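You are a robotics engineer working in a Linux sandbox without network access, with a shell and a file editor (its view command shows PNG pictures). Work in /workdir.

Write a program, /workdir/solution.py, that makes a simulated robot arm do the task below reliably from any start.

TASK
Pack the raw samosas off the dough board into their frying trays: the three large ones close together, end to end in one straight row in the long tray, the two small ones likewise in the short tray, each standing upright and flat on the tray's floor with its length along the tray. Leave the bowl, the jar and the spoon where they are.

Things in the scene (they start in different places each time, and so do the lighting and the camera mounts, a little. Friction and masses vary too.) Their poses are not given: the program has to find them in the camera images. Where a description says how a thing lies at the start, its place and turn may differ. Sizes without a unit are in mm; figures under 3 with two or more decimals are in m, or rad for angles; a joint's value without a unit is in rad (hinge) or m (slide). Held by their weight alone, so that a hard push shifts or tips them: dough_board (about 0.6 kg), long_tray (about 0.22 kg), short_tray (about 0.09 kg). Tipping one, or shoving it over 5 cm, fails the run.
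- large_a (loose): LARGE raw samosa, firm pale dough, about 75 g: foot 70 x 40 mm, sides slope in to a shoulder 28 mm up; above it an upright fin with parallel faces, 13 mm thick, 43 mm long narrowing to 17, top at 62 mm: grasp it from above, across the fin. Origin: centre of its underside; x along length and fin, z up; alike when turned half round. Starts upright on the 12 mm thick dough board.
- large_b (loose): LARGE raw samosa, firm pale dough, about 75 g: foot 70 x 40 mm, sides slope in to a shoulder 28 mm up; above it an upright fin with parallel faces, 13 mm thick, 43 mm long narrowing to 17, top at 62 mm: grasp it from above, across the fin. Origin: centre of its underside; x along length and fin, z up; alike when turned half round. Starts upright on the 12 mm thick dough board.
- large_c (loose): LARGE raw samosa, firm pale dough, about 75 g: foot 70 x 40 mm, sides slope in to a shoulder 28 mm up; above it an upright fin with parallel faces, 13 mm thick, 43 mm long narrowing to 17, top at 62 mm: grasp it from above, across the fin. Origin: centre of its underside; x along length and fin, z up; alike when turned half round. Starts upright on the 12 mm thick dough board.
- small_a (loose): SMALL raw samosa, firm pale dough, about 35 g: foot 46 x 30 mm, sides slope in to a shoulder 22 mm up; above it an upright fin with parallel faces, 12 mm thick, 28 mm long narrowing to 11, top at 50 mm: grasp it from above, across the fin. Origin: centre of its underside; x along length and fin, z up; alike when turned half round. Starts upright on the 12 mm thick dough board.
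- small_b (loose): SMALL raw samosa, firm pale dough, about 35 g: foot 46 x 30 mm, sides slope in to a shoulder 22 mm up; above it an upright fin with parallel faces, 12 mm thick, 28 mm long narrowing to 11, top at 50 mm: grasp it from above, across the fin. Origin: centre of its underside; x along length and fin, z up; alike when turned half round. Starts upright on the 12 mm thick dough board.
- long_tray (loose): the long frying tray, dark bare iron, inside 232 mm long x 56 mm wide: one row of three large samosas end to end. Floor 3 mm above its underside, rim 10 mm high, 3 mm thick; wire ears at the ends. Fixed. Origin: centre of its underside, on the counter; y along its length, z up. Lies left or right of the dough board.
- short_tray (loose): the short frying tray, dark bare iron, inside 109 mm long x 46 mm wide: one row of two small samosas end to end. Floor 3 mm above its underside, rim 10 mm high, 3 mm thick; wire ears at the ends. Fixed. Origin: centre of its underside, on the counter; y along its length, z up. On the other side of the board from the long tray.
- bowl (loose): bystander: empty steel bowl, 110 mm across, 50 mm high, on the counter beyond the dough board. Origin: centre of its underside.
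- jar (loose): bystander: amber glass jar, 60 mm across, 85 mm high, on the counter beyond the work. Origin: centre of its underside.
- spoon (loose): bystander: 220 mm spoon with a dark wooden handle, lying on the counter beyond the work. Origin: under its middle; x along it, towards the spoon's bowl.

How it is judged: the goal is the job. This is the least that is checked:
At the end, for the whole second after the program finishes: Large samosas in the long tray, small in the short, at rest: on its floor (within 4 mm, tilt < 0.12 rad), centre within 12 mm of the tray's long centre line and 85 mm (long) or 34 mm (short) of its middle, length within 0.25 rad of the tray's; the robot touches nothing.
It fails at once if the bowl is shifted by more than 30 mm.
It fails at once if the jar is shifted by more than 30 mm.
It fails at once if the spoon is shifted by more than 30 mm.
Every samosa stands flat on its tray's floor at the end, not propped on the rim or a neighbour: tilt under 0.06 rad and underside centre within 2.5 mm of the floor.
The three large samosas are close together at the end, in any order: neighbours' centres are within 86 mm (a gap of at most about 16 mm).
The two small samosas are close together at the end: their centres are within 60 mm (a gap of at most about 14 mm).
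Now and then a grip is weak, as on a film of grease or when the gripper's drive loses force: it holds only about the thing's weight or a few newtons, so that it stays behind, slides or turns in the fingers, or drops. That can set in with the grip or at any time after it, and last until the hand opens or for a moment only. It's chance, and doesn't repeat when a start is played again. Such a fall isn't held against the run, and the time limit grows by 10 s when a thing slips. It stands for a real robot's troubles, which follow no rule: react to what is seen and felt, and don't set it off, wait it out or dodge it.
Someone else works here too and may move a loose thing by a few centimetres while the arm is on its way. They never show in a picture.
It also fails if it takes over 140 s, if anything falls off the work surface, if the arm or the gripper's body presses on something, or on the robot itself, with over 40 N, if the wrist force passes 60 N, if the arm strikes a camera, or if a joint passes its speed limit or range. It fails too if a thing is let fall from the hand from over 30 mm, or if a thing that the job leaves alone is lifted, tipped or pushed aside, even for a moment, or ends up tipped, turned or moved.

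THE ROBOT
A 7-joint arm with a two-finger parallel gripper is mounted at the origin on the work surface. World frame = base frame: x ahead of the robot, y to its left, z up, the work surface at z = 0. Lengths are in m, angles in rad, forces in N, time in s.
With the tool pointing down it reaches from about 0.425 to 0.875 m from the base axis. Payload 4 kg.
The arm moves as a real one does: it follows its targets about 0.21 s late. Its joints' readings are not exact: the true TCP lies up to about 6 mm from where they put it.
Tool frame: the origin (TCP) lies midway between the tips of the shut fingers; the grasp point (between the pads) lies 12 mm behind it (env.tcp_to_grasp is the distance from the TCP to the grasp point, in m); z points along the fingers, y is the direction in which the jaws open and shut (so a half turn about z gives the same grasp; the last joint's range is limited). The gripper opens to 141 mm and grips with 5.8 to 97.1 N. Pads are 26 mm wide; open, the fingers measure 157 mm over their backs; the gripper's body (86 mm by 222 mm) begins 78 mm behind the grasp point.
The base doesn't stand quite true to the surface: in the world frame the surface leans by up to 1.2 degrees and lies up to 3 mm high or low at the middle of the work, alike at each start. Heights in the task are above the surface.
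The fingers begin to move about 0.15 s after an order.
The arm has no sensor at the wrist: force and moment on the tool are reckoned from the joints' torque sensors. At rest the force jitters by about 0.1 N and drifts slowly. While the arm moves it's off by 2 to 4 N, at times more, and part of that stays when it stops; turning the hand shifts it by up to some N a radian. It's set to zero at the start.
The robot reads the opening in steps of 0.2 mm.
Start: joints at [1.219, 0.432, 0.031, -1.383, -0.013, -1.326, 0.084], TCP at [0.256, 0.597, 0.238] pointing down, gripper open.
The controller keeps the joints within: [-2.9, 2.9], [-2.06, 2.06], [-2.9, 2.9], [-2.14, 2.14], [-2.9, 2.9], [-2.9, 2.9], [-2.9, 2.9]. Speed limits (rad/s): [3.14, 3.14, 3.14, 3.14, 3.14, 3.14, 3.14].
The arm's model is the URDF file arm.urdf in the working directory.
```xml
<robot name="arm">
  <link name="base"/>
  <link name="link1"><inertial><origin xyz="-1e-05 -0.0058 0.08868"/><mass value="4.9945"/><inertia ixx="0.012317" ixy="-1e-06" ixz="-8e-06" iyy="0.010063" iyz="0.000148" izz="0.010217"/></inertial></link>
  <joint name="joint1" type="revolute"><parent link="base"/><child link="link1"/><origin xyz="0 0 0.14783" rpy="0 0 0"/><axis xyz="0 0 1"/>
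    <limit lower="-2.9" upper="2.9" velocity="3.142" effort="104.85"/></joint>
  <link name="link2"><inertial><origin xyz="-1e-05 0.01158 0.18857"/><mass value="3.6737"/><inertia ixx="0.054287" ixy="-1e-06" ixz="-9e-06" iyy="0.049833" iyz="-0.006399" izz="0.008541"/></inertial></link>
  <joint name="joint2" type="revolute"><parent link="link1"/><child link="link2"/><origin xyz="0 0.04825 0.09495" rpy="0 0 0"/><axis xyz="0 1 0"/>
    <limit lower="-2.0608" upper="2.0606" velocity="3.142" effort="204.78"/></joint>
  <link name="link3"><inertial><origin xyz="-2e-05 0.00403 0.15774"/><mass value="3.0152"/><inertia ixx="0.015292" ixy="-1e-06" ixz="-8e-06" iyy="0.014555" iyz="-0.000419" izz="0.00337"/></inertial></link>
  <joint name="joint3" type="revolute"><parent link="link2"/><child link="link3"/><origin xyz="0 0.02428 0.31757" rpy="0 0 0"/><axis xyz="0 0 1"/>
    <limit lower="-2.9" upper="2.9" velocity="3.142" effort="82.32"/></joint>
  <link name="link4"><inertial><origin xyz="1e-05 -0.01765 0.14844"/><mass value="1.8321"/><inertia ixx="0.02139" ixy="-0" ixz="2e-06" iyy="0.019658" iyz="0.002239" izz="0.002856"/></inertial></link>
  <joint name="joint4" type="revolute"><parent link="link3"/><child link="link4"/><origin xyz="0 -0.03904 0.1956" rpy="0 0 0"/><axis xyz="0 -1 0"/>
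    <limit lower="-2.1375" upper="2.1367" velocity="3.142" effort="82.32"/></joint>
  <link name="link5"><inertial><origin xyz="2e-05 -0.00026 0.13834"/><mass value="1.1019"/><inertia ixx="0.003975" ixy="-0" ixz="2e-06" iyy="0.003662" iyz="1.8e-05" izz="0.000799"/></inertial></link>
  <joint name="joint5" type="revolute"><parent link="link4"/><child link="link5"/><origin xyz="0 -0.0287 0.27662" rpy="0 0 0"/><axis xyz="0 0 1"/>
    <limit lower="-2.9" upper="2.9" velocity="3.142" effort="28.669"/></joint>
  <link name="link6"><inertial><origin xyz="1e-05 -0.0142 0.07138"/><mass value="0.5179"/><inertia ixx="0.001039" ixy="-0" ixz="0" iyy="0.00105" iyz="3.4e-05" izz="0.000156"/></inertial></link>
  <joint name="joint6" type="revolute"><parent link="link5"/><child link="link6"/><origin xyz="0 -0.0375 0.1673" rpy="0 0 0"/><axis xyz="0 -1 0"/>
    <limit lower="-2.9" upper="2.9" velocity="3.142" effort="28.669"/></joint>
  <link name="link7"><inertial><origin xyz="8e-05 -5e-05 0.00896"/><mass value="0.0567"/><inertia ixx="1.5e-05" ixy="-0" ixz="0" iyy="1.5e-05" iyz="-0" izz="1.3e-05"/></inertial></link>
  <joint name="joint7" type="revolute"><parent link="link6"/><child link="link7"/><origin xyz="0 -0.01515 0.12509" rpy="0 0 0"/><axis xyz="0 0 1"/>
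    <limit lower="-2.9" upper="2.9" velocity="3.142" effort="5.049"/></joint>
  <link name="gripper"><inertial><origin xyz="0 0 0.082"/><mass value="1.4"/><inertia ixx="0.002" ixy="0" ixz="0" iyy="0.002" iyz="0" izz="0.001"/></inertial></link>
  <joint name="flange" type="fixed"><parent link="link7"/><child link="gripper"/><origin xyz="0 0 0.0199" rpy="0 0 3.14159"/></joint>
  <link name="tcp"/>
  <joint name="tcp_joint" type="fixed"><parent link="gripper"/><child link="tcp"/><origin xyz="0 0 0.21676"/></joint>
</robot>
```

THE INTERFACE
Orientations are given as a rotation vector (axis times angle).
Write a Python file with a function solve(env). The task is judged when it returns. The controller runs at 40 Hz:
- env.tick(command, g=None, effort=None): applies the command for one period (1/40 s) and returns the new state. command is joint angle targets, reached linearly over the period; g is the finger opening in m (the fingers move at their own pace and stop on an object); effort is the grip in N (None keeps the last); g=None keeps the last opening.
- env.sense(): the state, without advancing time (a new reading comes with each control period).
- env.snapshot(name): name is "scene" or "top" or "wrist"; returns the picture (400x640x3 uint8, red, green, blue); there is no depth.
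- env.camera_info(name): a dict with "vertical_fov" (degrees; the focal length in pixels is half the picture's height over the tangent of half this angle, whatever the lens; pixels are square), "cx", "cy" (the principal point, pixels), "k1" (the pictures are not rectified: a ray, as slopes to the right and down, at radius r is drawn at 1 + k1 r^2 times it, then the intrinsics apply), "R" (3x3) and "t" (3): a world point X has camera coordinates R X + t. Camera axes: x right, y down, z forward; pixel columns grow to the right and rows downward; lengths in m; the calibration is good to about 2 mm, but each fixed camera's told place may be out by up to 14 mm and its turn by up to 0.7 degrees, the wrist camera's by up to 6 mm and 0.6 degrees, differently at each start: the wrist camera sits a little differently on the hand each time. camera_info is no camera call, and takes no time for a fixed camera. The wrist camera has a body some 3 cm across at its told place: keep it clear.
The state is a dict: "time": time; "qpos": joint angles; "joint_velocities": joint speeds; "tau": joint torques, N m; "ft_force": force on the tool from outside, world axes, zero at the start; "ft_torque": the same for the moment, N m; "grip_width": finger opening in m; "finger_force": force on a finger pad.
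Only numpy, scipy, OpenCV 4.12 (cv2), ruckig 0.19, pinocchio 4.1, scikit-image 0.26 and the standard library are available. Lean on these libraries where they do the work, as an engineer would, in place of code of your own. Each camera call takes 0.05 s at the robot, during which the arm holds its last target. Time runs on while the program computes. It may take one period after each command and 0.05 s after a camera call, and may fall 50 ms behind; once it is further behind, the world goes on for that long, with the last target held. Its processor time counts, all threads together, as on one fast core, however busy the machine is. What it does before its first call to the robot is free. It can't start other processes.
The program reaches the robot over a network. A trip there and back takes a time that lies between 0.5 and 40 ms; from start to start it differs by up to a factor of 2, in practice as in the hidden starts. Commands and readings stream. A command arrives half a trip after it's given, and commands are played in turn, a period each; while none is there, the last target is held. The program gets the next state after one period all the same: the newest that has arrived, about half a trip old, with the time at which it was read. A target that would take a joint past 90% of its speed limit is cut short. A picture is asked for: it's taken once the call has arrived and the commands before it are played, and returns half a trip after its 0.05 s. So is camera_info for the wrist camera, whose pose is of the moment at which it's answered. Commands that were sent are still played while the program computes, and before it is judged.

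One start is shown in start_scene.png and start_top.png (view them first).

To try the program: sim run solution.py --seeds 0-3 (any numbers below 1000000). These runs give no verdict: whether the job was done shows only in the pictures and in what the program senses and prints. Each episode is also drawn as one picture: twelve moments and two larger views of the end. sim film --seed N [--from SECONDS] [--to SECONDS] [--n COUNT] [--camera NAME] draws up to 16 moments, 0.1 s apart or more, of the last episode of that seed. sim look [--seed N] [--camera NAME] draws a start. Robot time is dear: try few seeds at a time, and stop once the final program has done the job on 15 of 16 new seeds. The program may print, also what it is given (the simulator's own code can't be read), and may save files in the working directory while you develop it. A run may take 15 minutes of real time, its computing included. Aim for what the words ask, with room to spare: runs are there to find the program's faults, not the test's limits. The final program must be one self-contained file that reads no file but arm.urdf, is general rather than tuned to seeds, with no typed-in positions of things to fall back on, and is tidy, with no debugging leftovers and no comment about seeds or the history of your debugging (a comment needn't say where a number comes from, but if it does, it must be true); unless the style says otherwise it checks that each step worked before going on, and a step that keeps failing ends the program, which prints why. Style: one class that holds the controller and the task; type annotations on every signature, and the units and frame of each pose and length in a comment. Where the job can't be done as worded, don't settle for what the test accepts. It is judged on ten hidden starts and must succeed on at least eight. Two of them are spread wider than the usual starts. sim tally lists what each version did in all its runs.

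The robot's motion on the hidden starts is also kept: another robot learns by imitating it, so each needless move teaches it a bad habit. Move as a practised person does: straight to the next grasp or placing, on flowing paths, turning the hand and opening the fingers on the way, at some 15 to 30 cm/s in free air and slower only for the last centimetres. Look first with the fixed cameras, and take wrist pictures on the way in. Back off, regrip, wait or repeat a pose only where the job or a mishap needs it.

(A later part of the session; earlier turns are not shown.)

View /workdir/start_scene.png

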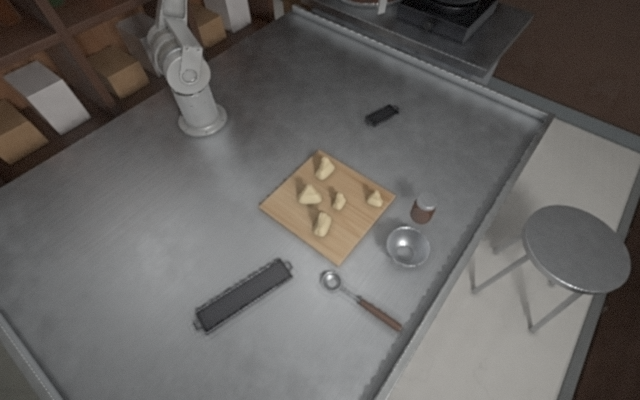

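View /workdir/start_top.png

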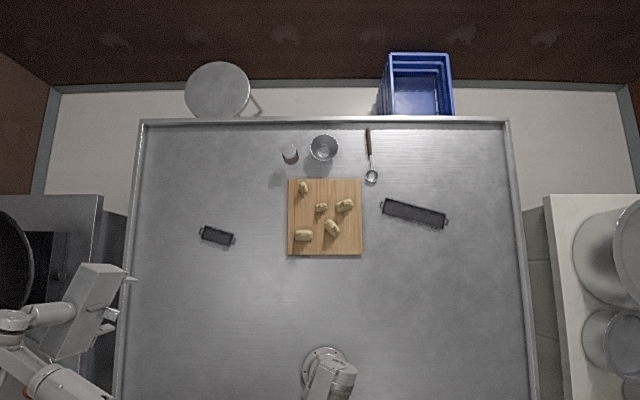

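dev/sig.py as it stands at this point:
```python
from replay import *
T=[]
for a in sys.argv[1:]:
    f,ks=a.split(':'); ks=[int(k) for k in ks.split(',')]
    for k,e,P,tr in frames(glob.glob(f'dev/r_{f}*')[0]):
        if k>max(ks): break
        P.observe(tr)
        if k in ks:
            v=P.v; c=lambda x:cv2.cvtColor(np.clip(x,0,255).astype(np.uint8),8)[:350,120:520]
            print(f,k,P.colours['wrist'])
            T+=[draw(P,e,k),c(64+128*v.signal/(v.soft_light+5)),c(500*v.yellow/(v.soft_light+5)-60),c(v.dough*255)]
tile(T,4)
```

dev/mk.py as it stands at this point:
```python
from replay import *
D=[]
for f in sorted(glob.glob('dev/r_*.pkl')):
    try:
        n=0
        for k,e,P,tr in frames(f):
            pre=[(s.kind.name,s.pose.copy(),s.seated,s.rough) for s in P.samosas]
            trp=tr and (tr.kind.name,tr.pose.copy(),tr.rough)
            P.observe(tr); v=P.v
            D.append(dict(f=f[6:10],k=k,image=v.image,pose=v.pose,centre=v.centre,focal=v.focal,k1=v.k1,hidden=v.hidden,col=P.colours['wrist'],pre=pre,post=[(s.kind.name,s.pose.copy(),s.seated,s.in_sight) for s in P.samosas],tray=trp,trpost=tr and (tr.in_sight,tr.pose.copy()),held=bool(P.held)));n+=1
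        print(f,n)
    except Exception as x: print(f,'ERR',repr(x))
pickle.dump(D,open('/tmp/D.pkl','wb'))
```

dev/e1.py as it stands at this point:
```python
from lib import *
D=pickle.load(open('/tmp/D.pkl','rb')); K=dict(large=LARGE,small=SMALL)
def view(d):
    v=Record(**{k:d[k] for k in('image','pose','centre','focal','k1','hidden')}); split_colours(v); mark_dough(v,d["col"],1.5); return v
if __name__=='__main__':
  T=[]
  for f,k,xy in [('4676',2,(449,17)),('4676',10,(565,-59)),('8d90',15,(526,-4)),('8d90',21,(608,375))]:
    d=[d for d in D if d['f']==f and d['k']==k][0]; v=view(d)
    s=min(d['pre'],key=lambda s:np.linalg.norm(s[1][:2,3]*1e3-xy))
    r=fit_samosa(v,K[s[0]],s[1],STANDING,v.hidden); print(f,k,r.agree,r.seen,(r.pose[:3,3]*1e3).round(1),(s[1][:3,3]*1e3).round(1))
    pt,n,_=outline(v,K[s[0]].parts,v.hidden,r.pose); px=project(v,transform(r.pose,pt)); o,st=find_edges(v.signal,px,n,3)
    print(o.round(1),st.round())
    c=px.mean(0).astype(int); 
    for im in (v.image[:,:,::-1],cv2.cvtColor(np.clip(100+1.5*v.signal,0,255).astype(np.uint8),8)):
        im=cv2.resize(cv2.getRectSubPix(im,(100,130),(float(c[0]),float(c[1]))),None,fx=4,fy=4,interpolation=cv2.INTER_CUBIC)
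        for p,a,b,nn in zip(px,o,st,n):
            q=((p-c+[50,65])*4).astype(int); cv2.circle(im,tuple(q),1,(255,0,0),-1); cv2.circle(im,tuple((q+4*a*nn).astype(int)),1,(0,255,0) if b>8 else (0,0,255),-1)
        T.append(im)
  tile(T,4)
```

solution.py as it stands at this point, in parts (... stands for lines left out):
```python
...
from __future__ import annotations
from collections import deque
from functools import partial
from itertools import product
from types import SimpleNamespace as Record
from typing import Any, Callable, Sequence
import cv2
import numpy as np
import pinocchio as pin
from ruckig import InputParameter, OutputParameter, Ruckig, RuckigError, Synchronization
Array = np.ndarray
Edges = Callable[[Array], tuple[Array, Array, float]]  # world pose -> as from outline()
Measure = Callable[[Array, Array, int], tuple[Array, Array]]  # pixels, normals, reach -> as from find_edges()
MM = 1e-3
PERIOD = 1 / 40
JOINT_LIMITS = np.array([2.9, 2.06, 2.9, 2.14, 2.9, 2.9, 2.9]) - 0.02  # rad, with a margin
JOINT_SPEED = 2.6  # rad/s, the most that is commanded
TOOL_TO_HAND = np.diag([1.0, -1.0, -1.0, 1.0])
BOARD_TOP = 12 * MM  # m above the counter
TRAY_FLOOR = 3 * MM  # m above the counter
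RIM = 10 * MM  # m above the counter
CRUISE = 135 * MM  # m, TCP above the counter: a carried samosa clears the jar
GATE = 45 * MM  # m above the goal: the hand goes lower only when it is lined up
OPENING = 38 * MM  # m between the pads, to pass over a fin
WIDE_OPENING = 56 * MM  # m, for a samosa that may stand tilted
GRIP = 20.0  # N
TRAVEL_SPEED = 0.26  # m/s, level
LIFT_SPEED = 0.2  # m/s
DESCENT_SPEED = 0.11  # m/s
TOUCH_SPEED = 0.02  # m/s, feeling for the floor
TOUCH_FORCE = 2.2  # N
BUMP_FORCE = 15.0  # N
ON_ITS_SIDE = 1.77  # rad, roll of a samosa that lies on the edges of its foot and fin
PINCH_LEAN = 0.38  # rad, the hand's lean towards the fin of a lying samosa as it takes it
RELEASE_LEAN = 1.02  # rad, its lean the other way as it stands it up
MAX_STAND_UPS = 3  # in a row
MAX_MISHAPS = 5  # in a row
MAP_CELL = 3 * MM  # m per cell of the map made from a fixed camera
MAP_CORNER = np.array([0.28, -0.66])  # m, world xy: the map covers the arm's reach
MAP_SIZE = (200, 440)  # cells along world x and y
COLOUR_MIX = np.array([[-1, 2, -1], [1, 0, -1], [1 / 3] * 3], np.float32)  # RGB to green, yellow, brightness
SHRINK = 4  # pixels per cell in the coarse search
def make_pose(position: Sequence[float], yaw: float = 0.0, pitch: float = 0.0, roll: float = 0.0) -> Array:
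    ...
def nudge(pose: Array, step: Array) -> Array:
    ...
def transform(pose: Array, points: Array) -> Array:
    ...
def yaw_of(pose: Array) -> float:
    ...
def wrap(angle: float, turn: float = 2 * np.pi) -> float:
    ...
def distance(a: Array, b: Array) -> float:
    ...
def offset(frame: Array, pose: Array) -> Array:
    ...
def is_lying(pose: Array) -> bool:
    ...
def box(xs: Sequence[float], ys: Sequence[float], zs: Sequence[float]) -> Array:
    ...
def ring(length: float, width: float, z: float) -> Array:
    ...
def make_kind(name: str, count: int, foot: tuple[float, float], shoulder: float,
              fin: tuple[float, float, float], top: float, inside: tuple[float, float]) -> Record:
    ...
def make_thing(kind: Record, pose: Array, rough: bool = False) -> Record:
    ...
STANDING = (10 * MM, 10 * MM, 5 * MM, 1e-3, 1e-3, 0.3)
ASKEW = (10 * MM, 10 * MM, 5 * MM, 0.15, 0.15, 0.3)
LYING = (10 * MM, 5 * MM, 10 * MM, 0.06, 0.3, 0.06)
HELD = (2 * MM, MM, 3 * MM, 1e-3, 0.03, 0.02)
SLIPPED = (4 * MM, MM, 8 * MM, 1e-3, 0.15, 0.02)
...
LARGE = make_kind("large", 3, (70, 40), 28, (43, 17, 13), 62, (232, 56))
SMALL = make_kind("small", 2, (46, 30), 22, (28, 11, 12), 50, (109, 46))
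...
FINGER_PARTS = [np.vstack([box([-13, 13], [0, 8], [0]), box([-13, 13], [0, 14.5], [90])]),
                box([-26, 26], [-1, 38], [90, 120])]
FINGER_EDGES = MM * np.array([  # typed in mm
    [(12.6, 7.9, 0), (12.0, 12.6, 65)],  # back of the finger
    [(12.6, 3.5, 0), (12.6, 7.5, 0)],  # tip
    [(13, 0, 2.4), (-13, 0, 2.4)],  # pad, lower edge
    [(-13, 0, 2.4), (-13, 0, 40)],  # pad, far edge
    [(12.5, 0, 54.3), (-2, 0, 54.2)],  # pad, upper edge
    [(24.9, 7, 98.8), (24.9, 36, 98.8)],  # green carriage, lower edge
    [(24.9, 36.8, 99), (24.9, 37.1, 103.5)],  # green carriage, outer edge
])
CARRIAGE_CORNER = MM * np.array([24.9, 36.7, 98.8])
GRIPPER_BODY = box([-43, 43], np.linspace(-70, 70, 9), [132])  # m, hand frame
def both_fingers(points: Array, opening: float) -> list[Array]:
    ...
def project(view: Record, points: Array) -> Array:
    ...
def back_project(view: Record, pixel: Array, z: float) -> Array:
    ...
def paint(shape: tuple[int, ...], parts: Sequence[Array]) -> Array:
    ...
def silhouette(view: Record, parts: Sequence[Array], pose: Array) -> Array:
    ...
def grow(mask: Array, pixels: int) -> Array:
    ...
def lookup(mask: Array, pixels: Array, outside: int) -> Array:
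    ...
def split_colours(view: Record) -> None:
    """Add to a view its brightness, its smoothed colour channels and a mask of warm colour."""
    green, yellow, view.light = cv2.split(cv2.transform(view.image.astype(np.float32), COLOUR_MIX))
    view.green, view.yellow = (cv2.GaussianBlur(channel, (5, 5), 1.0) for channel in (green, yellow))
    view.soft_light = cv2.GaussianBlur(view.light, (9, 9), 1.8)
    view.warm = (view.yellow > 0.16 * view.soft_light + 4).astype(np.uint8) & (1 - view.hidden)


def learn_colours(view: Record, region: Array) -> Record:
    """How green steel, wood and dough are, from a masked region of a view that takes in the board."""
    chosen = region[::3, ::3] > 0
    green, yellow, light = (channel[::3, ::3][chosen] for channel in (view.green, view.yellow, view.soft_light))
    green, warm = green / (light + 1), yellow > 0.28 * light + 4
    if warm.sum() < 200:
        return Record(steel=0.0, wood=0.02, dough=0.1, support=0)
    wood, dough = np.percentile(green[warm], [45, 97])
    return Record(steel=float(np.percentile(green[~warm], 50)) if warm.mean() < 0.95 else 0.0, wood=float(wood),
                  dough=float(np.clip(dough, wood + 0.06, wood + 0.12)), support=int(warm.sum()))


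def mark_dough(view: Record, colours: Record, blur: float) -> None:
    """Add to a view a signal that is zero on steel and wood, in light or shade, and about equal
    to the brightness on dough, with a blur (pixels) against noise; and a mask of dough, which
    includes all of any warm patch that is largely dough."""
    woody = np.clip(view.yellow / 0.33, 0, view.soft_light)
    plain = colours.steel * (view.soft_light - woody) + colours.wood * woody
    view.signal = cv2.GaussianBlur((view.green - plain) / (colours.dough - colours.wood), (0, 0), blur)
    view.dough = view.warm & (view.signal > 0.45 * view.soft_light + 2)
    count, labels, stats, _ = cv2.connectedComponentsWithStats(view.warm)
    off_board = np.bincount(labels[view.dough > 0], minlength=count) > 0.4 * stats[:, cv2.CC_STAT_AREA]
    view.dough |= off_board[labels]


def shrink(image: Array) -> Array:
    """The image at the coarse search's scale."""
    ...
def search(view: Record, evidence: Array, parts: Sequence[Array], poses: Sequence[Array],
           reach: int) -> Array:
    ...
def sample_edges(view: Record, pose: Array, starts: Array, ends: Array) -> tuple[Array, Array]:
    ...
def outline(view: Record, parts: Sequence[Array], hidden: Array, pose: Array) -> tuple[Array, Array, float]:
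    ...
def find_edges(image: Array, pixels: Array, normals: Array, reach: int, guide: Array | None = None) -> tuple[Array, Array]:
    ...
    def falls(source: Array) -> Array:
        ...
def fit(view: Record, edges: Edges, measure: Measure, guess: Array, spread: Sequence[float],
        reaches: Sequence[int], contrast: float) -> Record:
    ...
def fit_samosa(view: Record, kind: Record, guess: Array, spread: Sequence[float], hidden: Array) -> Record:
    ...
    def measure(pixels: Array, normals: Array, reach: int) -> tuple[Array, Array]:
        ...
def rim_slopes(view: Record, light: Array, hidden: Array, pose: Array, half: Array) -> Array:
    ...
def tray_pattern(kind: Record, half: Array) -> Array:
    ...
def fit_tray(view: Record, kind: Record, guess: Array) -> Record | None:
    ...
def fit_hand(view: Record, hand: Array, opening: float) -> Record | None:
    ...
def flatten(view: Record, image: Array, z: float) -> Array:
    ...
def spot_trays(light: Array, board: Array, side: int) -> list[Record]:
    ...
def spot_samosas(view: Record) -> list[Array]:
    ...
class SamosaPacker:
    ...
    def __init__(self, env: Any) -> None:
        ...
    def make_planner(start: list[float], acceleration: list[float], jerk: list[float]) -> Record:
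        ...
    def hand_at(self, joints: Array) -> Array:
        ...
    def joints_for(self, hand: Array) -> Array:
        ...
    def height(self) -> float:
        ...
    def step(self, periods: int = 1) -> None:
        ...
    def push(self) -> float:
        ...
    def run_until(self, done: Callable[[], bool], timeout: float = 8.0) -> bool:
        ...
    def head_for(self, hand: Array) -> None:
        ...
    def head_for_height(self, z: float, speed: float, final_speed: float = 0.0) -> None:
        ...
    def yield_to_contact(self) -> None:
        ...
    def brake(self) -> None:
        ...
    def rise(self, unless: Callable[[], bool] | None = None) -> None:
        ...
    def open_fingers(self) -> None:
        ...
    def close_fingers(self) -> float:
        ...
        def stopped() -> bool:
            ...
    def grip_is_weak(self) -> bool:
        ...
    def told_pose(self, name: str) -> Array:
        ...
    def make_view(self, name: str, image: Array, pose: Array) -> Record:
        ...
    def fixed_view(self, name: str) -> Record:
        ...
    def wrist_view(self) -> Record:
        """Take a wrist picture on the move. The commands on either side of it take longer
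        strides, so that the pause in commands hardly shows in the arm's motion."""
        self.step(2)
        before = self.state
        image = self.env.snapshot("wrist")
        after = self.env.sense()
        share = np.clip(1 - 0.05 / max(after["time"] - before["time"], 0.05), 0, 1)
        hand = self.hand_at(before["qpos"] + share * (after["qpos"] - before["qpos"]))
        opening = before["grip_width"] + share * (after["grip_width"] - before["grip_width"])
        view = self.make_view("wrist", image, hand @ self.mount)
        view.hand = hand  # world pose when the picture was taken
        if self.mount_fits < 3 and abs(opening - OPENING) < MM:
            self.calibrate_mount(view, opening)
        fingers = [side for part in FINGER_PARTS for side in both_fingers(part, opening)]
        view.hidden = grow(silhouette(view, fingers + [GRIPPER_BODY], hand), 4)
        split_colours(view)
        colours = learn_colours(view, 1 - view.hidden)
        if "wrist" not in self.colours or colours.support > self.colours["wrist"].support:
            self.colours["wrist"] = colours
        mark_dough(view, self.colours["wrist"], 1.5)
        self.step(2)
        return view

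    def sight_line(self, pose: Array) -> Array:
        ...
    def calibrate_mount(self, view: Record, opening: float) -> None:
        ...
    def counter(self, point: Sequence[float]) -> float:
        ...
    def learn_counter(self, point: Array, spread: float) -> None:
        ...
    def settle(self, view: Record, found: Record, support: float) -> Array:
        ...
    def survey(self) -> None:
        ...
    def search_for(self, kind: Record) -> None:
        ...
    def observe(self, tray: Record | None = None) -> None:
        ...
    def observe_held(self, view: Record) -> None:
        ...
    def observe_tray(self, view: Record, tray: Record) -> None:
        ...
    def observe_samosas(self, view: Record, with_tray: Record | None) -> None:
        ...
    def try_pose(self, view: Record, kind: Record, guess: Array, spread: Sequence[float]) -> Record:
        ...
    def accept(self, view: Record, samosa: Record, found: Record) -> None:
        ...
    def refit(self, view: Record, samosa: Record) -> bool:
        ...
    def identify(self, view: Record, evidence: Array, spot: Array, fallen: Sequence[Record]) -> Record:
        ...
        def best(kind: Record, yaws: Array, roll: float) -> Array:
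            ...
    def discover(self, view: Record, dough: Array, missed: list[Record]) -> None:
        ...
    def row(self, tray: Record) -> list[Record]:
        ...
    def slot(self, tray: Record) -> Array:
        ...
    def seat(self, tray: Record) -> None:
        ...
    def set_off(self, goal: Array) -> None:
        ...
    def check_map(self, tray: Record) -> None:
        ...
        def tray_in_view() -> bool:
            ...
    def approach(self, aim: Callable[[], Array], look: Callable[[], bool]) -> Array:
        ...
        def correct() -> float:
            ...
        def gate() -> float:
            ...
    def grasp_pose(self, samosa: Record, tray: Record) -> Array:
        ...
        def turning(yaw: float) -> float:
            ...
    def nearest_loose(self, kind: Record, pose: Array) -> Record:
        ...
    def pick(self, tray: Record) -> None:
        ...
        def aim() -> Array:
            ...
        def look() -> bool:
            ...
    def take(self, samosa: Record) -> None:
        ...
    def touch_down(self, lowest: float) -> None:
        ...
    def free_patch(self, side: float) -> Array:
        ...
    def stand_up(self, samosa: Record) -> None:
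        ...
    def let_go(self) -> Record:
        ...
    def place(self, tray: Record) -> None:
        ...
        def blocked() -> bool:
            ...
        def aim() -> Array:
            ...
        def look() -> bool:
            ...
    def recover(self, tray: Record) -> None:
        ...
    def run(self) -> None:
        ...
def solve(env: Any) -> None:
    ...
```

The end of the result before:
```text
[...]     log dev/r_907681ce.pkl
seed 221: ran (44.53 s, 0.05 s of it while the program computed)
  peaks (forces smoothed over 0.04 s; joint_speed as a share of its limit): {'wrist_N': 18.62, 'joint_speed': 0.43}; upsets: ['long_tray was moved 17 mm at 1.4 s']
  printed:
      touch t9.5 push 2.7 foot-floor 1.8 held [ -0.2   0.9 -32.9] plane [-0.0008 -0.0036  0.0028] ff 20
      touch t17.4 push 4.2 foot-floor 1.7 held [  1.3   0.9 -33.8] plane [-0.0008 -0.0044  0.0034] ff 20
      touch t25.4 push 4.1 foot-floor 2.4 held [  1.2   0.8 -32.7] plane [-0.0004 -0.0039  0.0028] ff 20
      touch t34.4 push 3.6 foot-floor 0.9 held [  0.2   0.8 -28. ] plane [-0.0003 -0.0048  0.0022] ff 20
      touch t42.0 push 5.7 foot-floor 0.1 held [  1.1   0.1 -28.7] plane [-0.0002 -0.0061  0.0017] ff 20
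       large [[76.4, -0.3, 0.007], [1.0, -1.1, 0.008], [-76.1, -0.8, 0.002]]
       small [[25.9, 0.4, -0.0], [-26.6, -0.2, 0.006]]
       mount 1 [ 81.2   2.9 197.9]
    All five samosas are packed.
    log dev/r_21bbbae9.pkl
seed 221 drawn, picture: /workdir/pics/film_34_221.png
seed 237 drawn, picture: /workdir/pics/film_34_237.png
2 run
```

```bash
cd /workdir && python3 dev/sig.py 9076:0,1,3 21bb:1,2
```

View /workdir/dev/m.png

```text
9076 0 namespace(steel=0.0, wood=0.02, dough=0.1, support=0)
9076 1 namespace(steel=-0.021585486829280853, wood=0.09709327220916748, dough=0.15709327220916747, support=11399)
9076 3 namespace(steel=-0.019779212772846222, wood=0.0998221606016159, dough=0.15982216060161591, support=14230)
21bb 1 namespace(steel=0.02503526769578457, wood=0.08271768800914288, dough=0.14271768800914286, support=4410)
21bb 2 namespace(steel=0.025724446401000023, wood=0.08926527239382268, dough=0.14926527239382267, support=8818)
```

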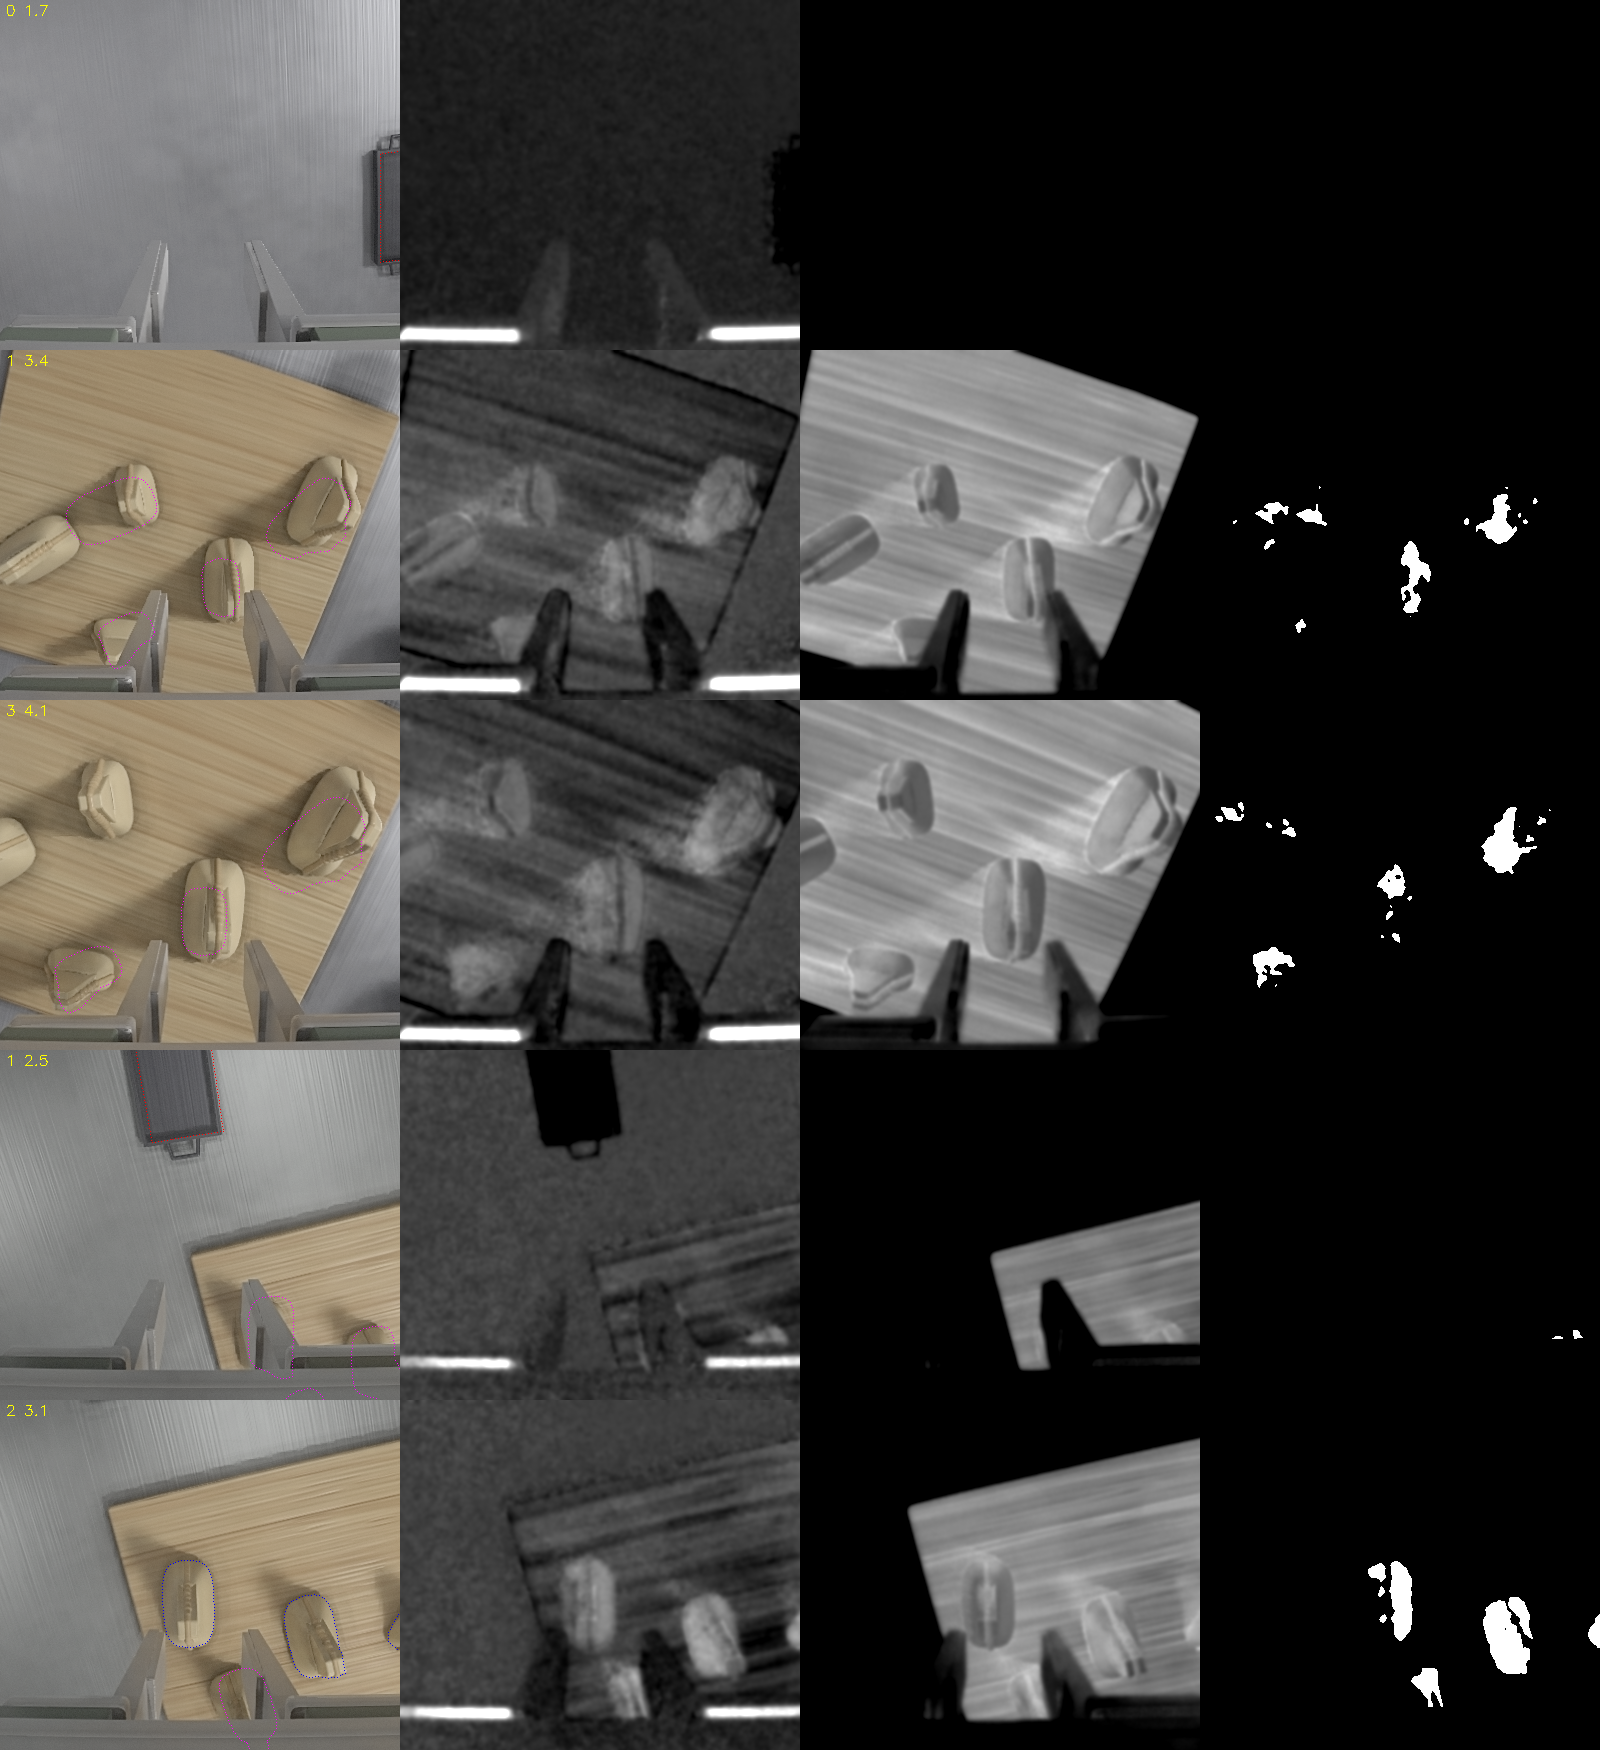

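```bash
cd /workdir && python3 dev/mk.py >/dev/null; cat > dev/e11.py <<'E'
from e1 import *
from collections import defaultdict
R=defaultdict(lambda:([],[]))
for d in D:
    if d['held']: continue
    v=None
    for n,p,seated,ins in d['post']:
        if seated or abs(p[1,3])>.15 or not ins: continue
        v=v or view(d); m=silhouette(v,K[n].parts,p); i=(cv2.erode(m,np.ones((5,5),np.uint8))&(1-v.hidden))>0; o=((grow(m,20)-grow(m,3))&cv2.erode(v.warm,np.ones((7,7),np.uint8)))>0
        L=cv2.GaussianBlur(v.light,(0,0),1.8); F=np.dstack([cv2.GaussianBlur(c,(0,0),1.5)/L for c in(v.green,v.yellow)]+[np.log(L)])
        R[d['f']][0].append(F[i][::5]); R[d['f']][1].append(F[o][::5])
for f,(a,b) in R.items():
    a,b=np.vstack(a),np.vstack(b); o=[]
    for k in (0,.1,.2,.3,.4,.5):
        x,y=a[:,0]-k*a[:,1],b[:,0]-k*b[:,1]; o.append((x.mean()-y.mean())/np.sqrt((x.var()+y.var())/2))
    w=np.linalg.solve(np.cov(a.T)+np.cov(b.T),a.mean(0)-b.mean(0))
    print(f,'dg %.3f wood g %.3f y %.2f'%(a[:,0].mean()-b[:,0].mean(),b[:,0].mean(),b[:,1].mean()),np.round(o,1),(w/w[0]).round(3))
T=[]
for f,k in (('9076',1),('9076',3),('4676',10),('21bb',2)):
    v=view([d for d in D if d['f']==f and d['k']==k][0]); L=cv2.GaussianBlur(v.light,(0,0),1.8); g,y=[cv2.GaussianBlur(c,(0,0),1.5)/L for c in(v.green,v.yellow)]
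    for a in (0,.15,.3,.45):
        s=g-a*y; T.append(np.clip(100+(s-np.median(s[v.warm>0]))*2200,0,255).astype(np.uint8)[:350,120:520]*v.warm[:350,120:520])
tile(T,4)
E
python3 dev/e11.py
```

View /workdir/dev/m.png

```text
1444 dg 0.099 wood g -0.011 y 0.47 [9.5 7.9 6.6 5.6 5.  4.5] [ 1.     0.007 -0.018]
15ac dg 0.074 wood g -0.003 y 0.44 [5.8 5.  4.2 3.6 3.1 2.8] [ 1.    -0.14  -0.057]
21bb dg 0.031 wood g 0.091 y 0.43 [3.1 3.5 3.1 2.3 1.8 1.4] [ 1.    -0.176 -0.024]
2e97 dg 0.085 wood g -0.007 y 0.47 [7.6 6.4 5.2 4.4 3.8 3.3] [ 1.    -0.035 -0.022]
3384 dg 0.093 wood g -0.001 y 0.45 [8.1 6.7 5.4 4.4 3.7 3.3] [ 1.    -0.041 -0.025]
4676 dg 0.040 wood g 0.080 y 0.45 [3.8 4.1 3.6 3.  2.5 2.2] [ 1.    -0.115 -0.01 ]
6134 dg 0.057 wood g 0.024 y 0.48 [6.3 5.3 4.4 3.9 3.5 3.2] [ 1.    -0.043 -0.023]
899a dg 0.072 wood g 0.019 y 0.51 [6.9 6.1 5.1 4.3 3.8 3.5] [ 1.    -0.047 -0.019]
8d90 dg 0.047 wood g 0.061 y 0.50 [4.9 5.1 4.5 3.9 3.5 3.2] [ 1.    -0.091 -0.009]
8ebf dg 0.059 wood g 0.040 y 0.44 [6.9 6.2 4.9 4.  3.4 3. ] [ 1.    -0.088 -0.023]
9637 dg 0.116 wood g -0.030 y 0.47 [9.8 7.9 6.4 5.4 4.7 4.2] [ 1.     0.013 -0.017]
98f1 dg 0.064 wood g 0.021 y 0.47 [6.3 5.3 4.3 3.7 3.2 2.9] [ 1.    -0.081 -0.031]
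c0e2 dg 0.070 wood g 0.033 y 0.50 [7.2 5.8 4.6 3.9 3.4 3.1] [ 1.    -0.007 -0.015]
d18e dg 0.068 wood g 0.044 y 0.45 [6.8 6.  5.  4.2 3.7 3.3] [ 1.     0.004 -0.004]
f35a dg 0.075 wood g 0.034 y 0.48 [7.7 6.7 5.3 4.3 3.7 3.3] [ 1.    -0.026 -0.008]
```

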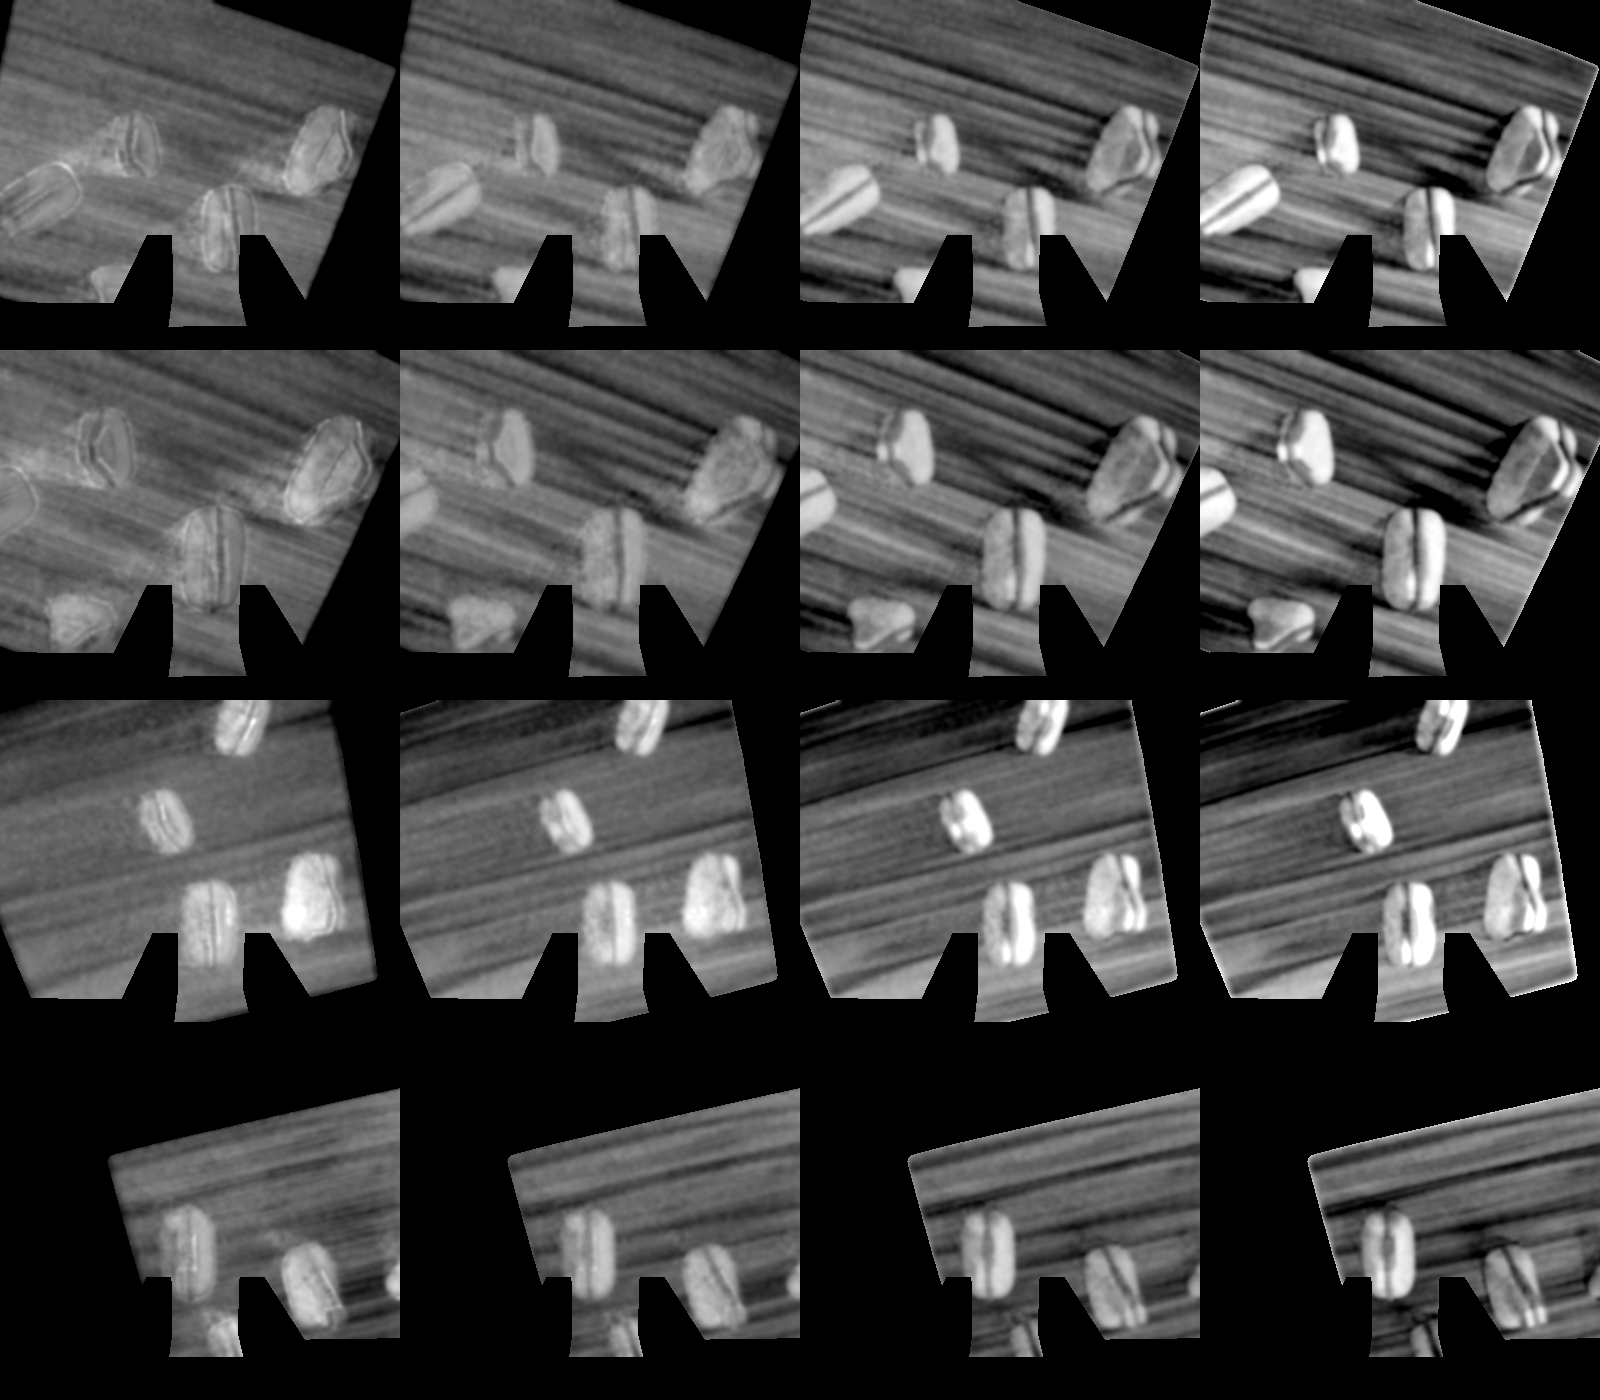

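```bash
cd /workdir && cp solution.py dev/v6.py && python3 - <<'E'
s=open('solution.py').read()
def rep(a,b):
    global s
    assert s.count(a)==1,a
    s=s.replace(a,b)
def cut(a,b,new):
    global s
    i=s.index(a); j=s.index(b,i); s=s[:i]+new+s[j:]
cut("def learn_colours(","    view.dough = view.warm &",'''def learn_colours(view: Record, region: Array) -> Record:
    """From a masked region of a view that takes in the board: the line, of green against yellow per
    unit of brightness, on which steel and wood lie, and by how much dough is greener than that."""
    chosen = region[::3, ::3] > 0
    green, yellow, light = (channel[::3, ::3][chosen] for channel in (view.green, view.yellow, view.soft_light))
    warm = yellow > 0.28 * light + 4
    if warm.sum() < 200:
        return Record(slope=0.0, level=0.0, contrast=0.1, support=0)
    tints = np.c_[yellow, green] / (light[:, None] + 1)
    wood, steel = np.median(tints[warm], 0), np.median(tints[~warm], 0) if warm.mean() < 0.95 else np.zeros(2)
    slope = float((wood[1] - steel[1]) / (wood[0] - steel[0]))
    level, dough = np.percentile(tints[warm] @ [-slope, 1], [45, 97])
    return Record(slope=slope, level=float(level), contrast=float(np.clip(dough - level, 0.035, 0.12)), support=int(warm.sum()))


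def mark_dough(view: Record, colours: Record, blur: float) -> None:
    """Add to a view a signal that is zero on steel and wood, in light or shade, and about equal
    to the brightness on dough, with a blur (pixels) against noise; and a mask of dough, which
    includes all of any warm patch that is largely dough."""
    plain = colours.slope * view.yellow + colours.level * view.soft_light
    view.signal = cv2.GaussianBlur((view.green - plain) / colours.contrast, (0, 0), blur)
''')
cut("        colours = learn_colours(view, 1 - view.hidden)","        mark_dough(view, self.colours[\"wrist\"]",'''        if not self.held and not any(samosa.seated for samosa in self.samosas):  # while there is dough on the board
            colours = learn_colours(view, 1 - view.hidden)
            self.colours["wrist"] = max(self.colours.get("wrist", colours), colours, key=lambda known: known.support)
''')
open('solution.py','w').write(s)
E
python3 dev/sig.py 9076:1,3 21bb:2 4676:10 8d90:15
```

View /workdir/dev/m.png

```text
9076 1 namespace(slope=0.2610551118850708, level=-0.016831950501468993, contrast=0.04242471305820746, support=11399)
9076 3 namespace(slope=0.2655656933784485, level=-0.014413271227160783, contrast=0.042206202368524376, support=14230)
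21bb 2 namespace(slope=0.16202083230018616, level=0.024395981512031907, contrast=0.035742503515194986, support=8818)
4676 10 namespace(slope=0.1254500448703766, level=0.020191018535318905, contrast=0.05520924331794079, support=12346)
8d90 15 namespace(slope=0.20418669283390045, level=-0.0325422901631913, contrast=0.07609438215497114, support=12508)
```

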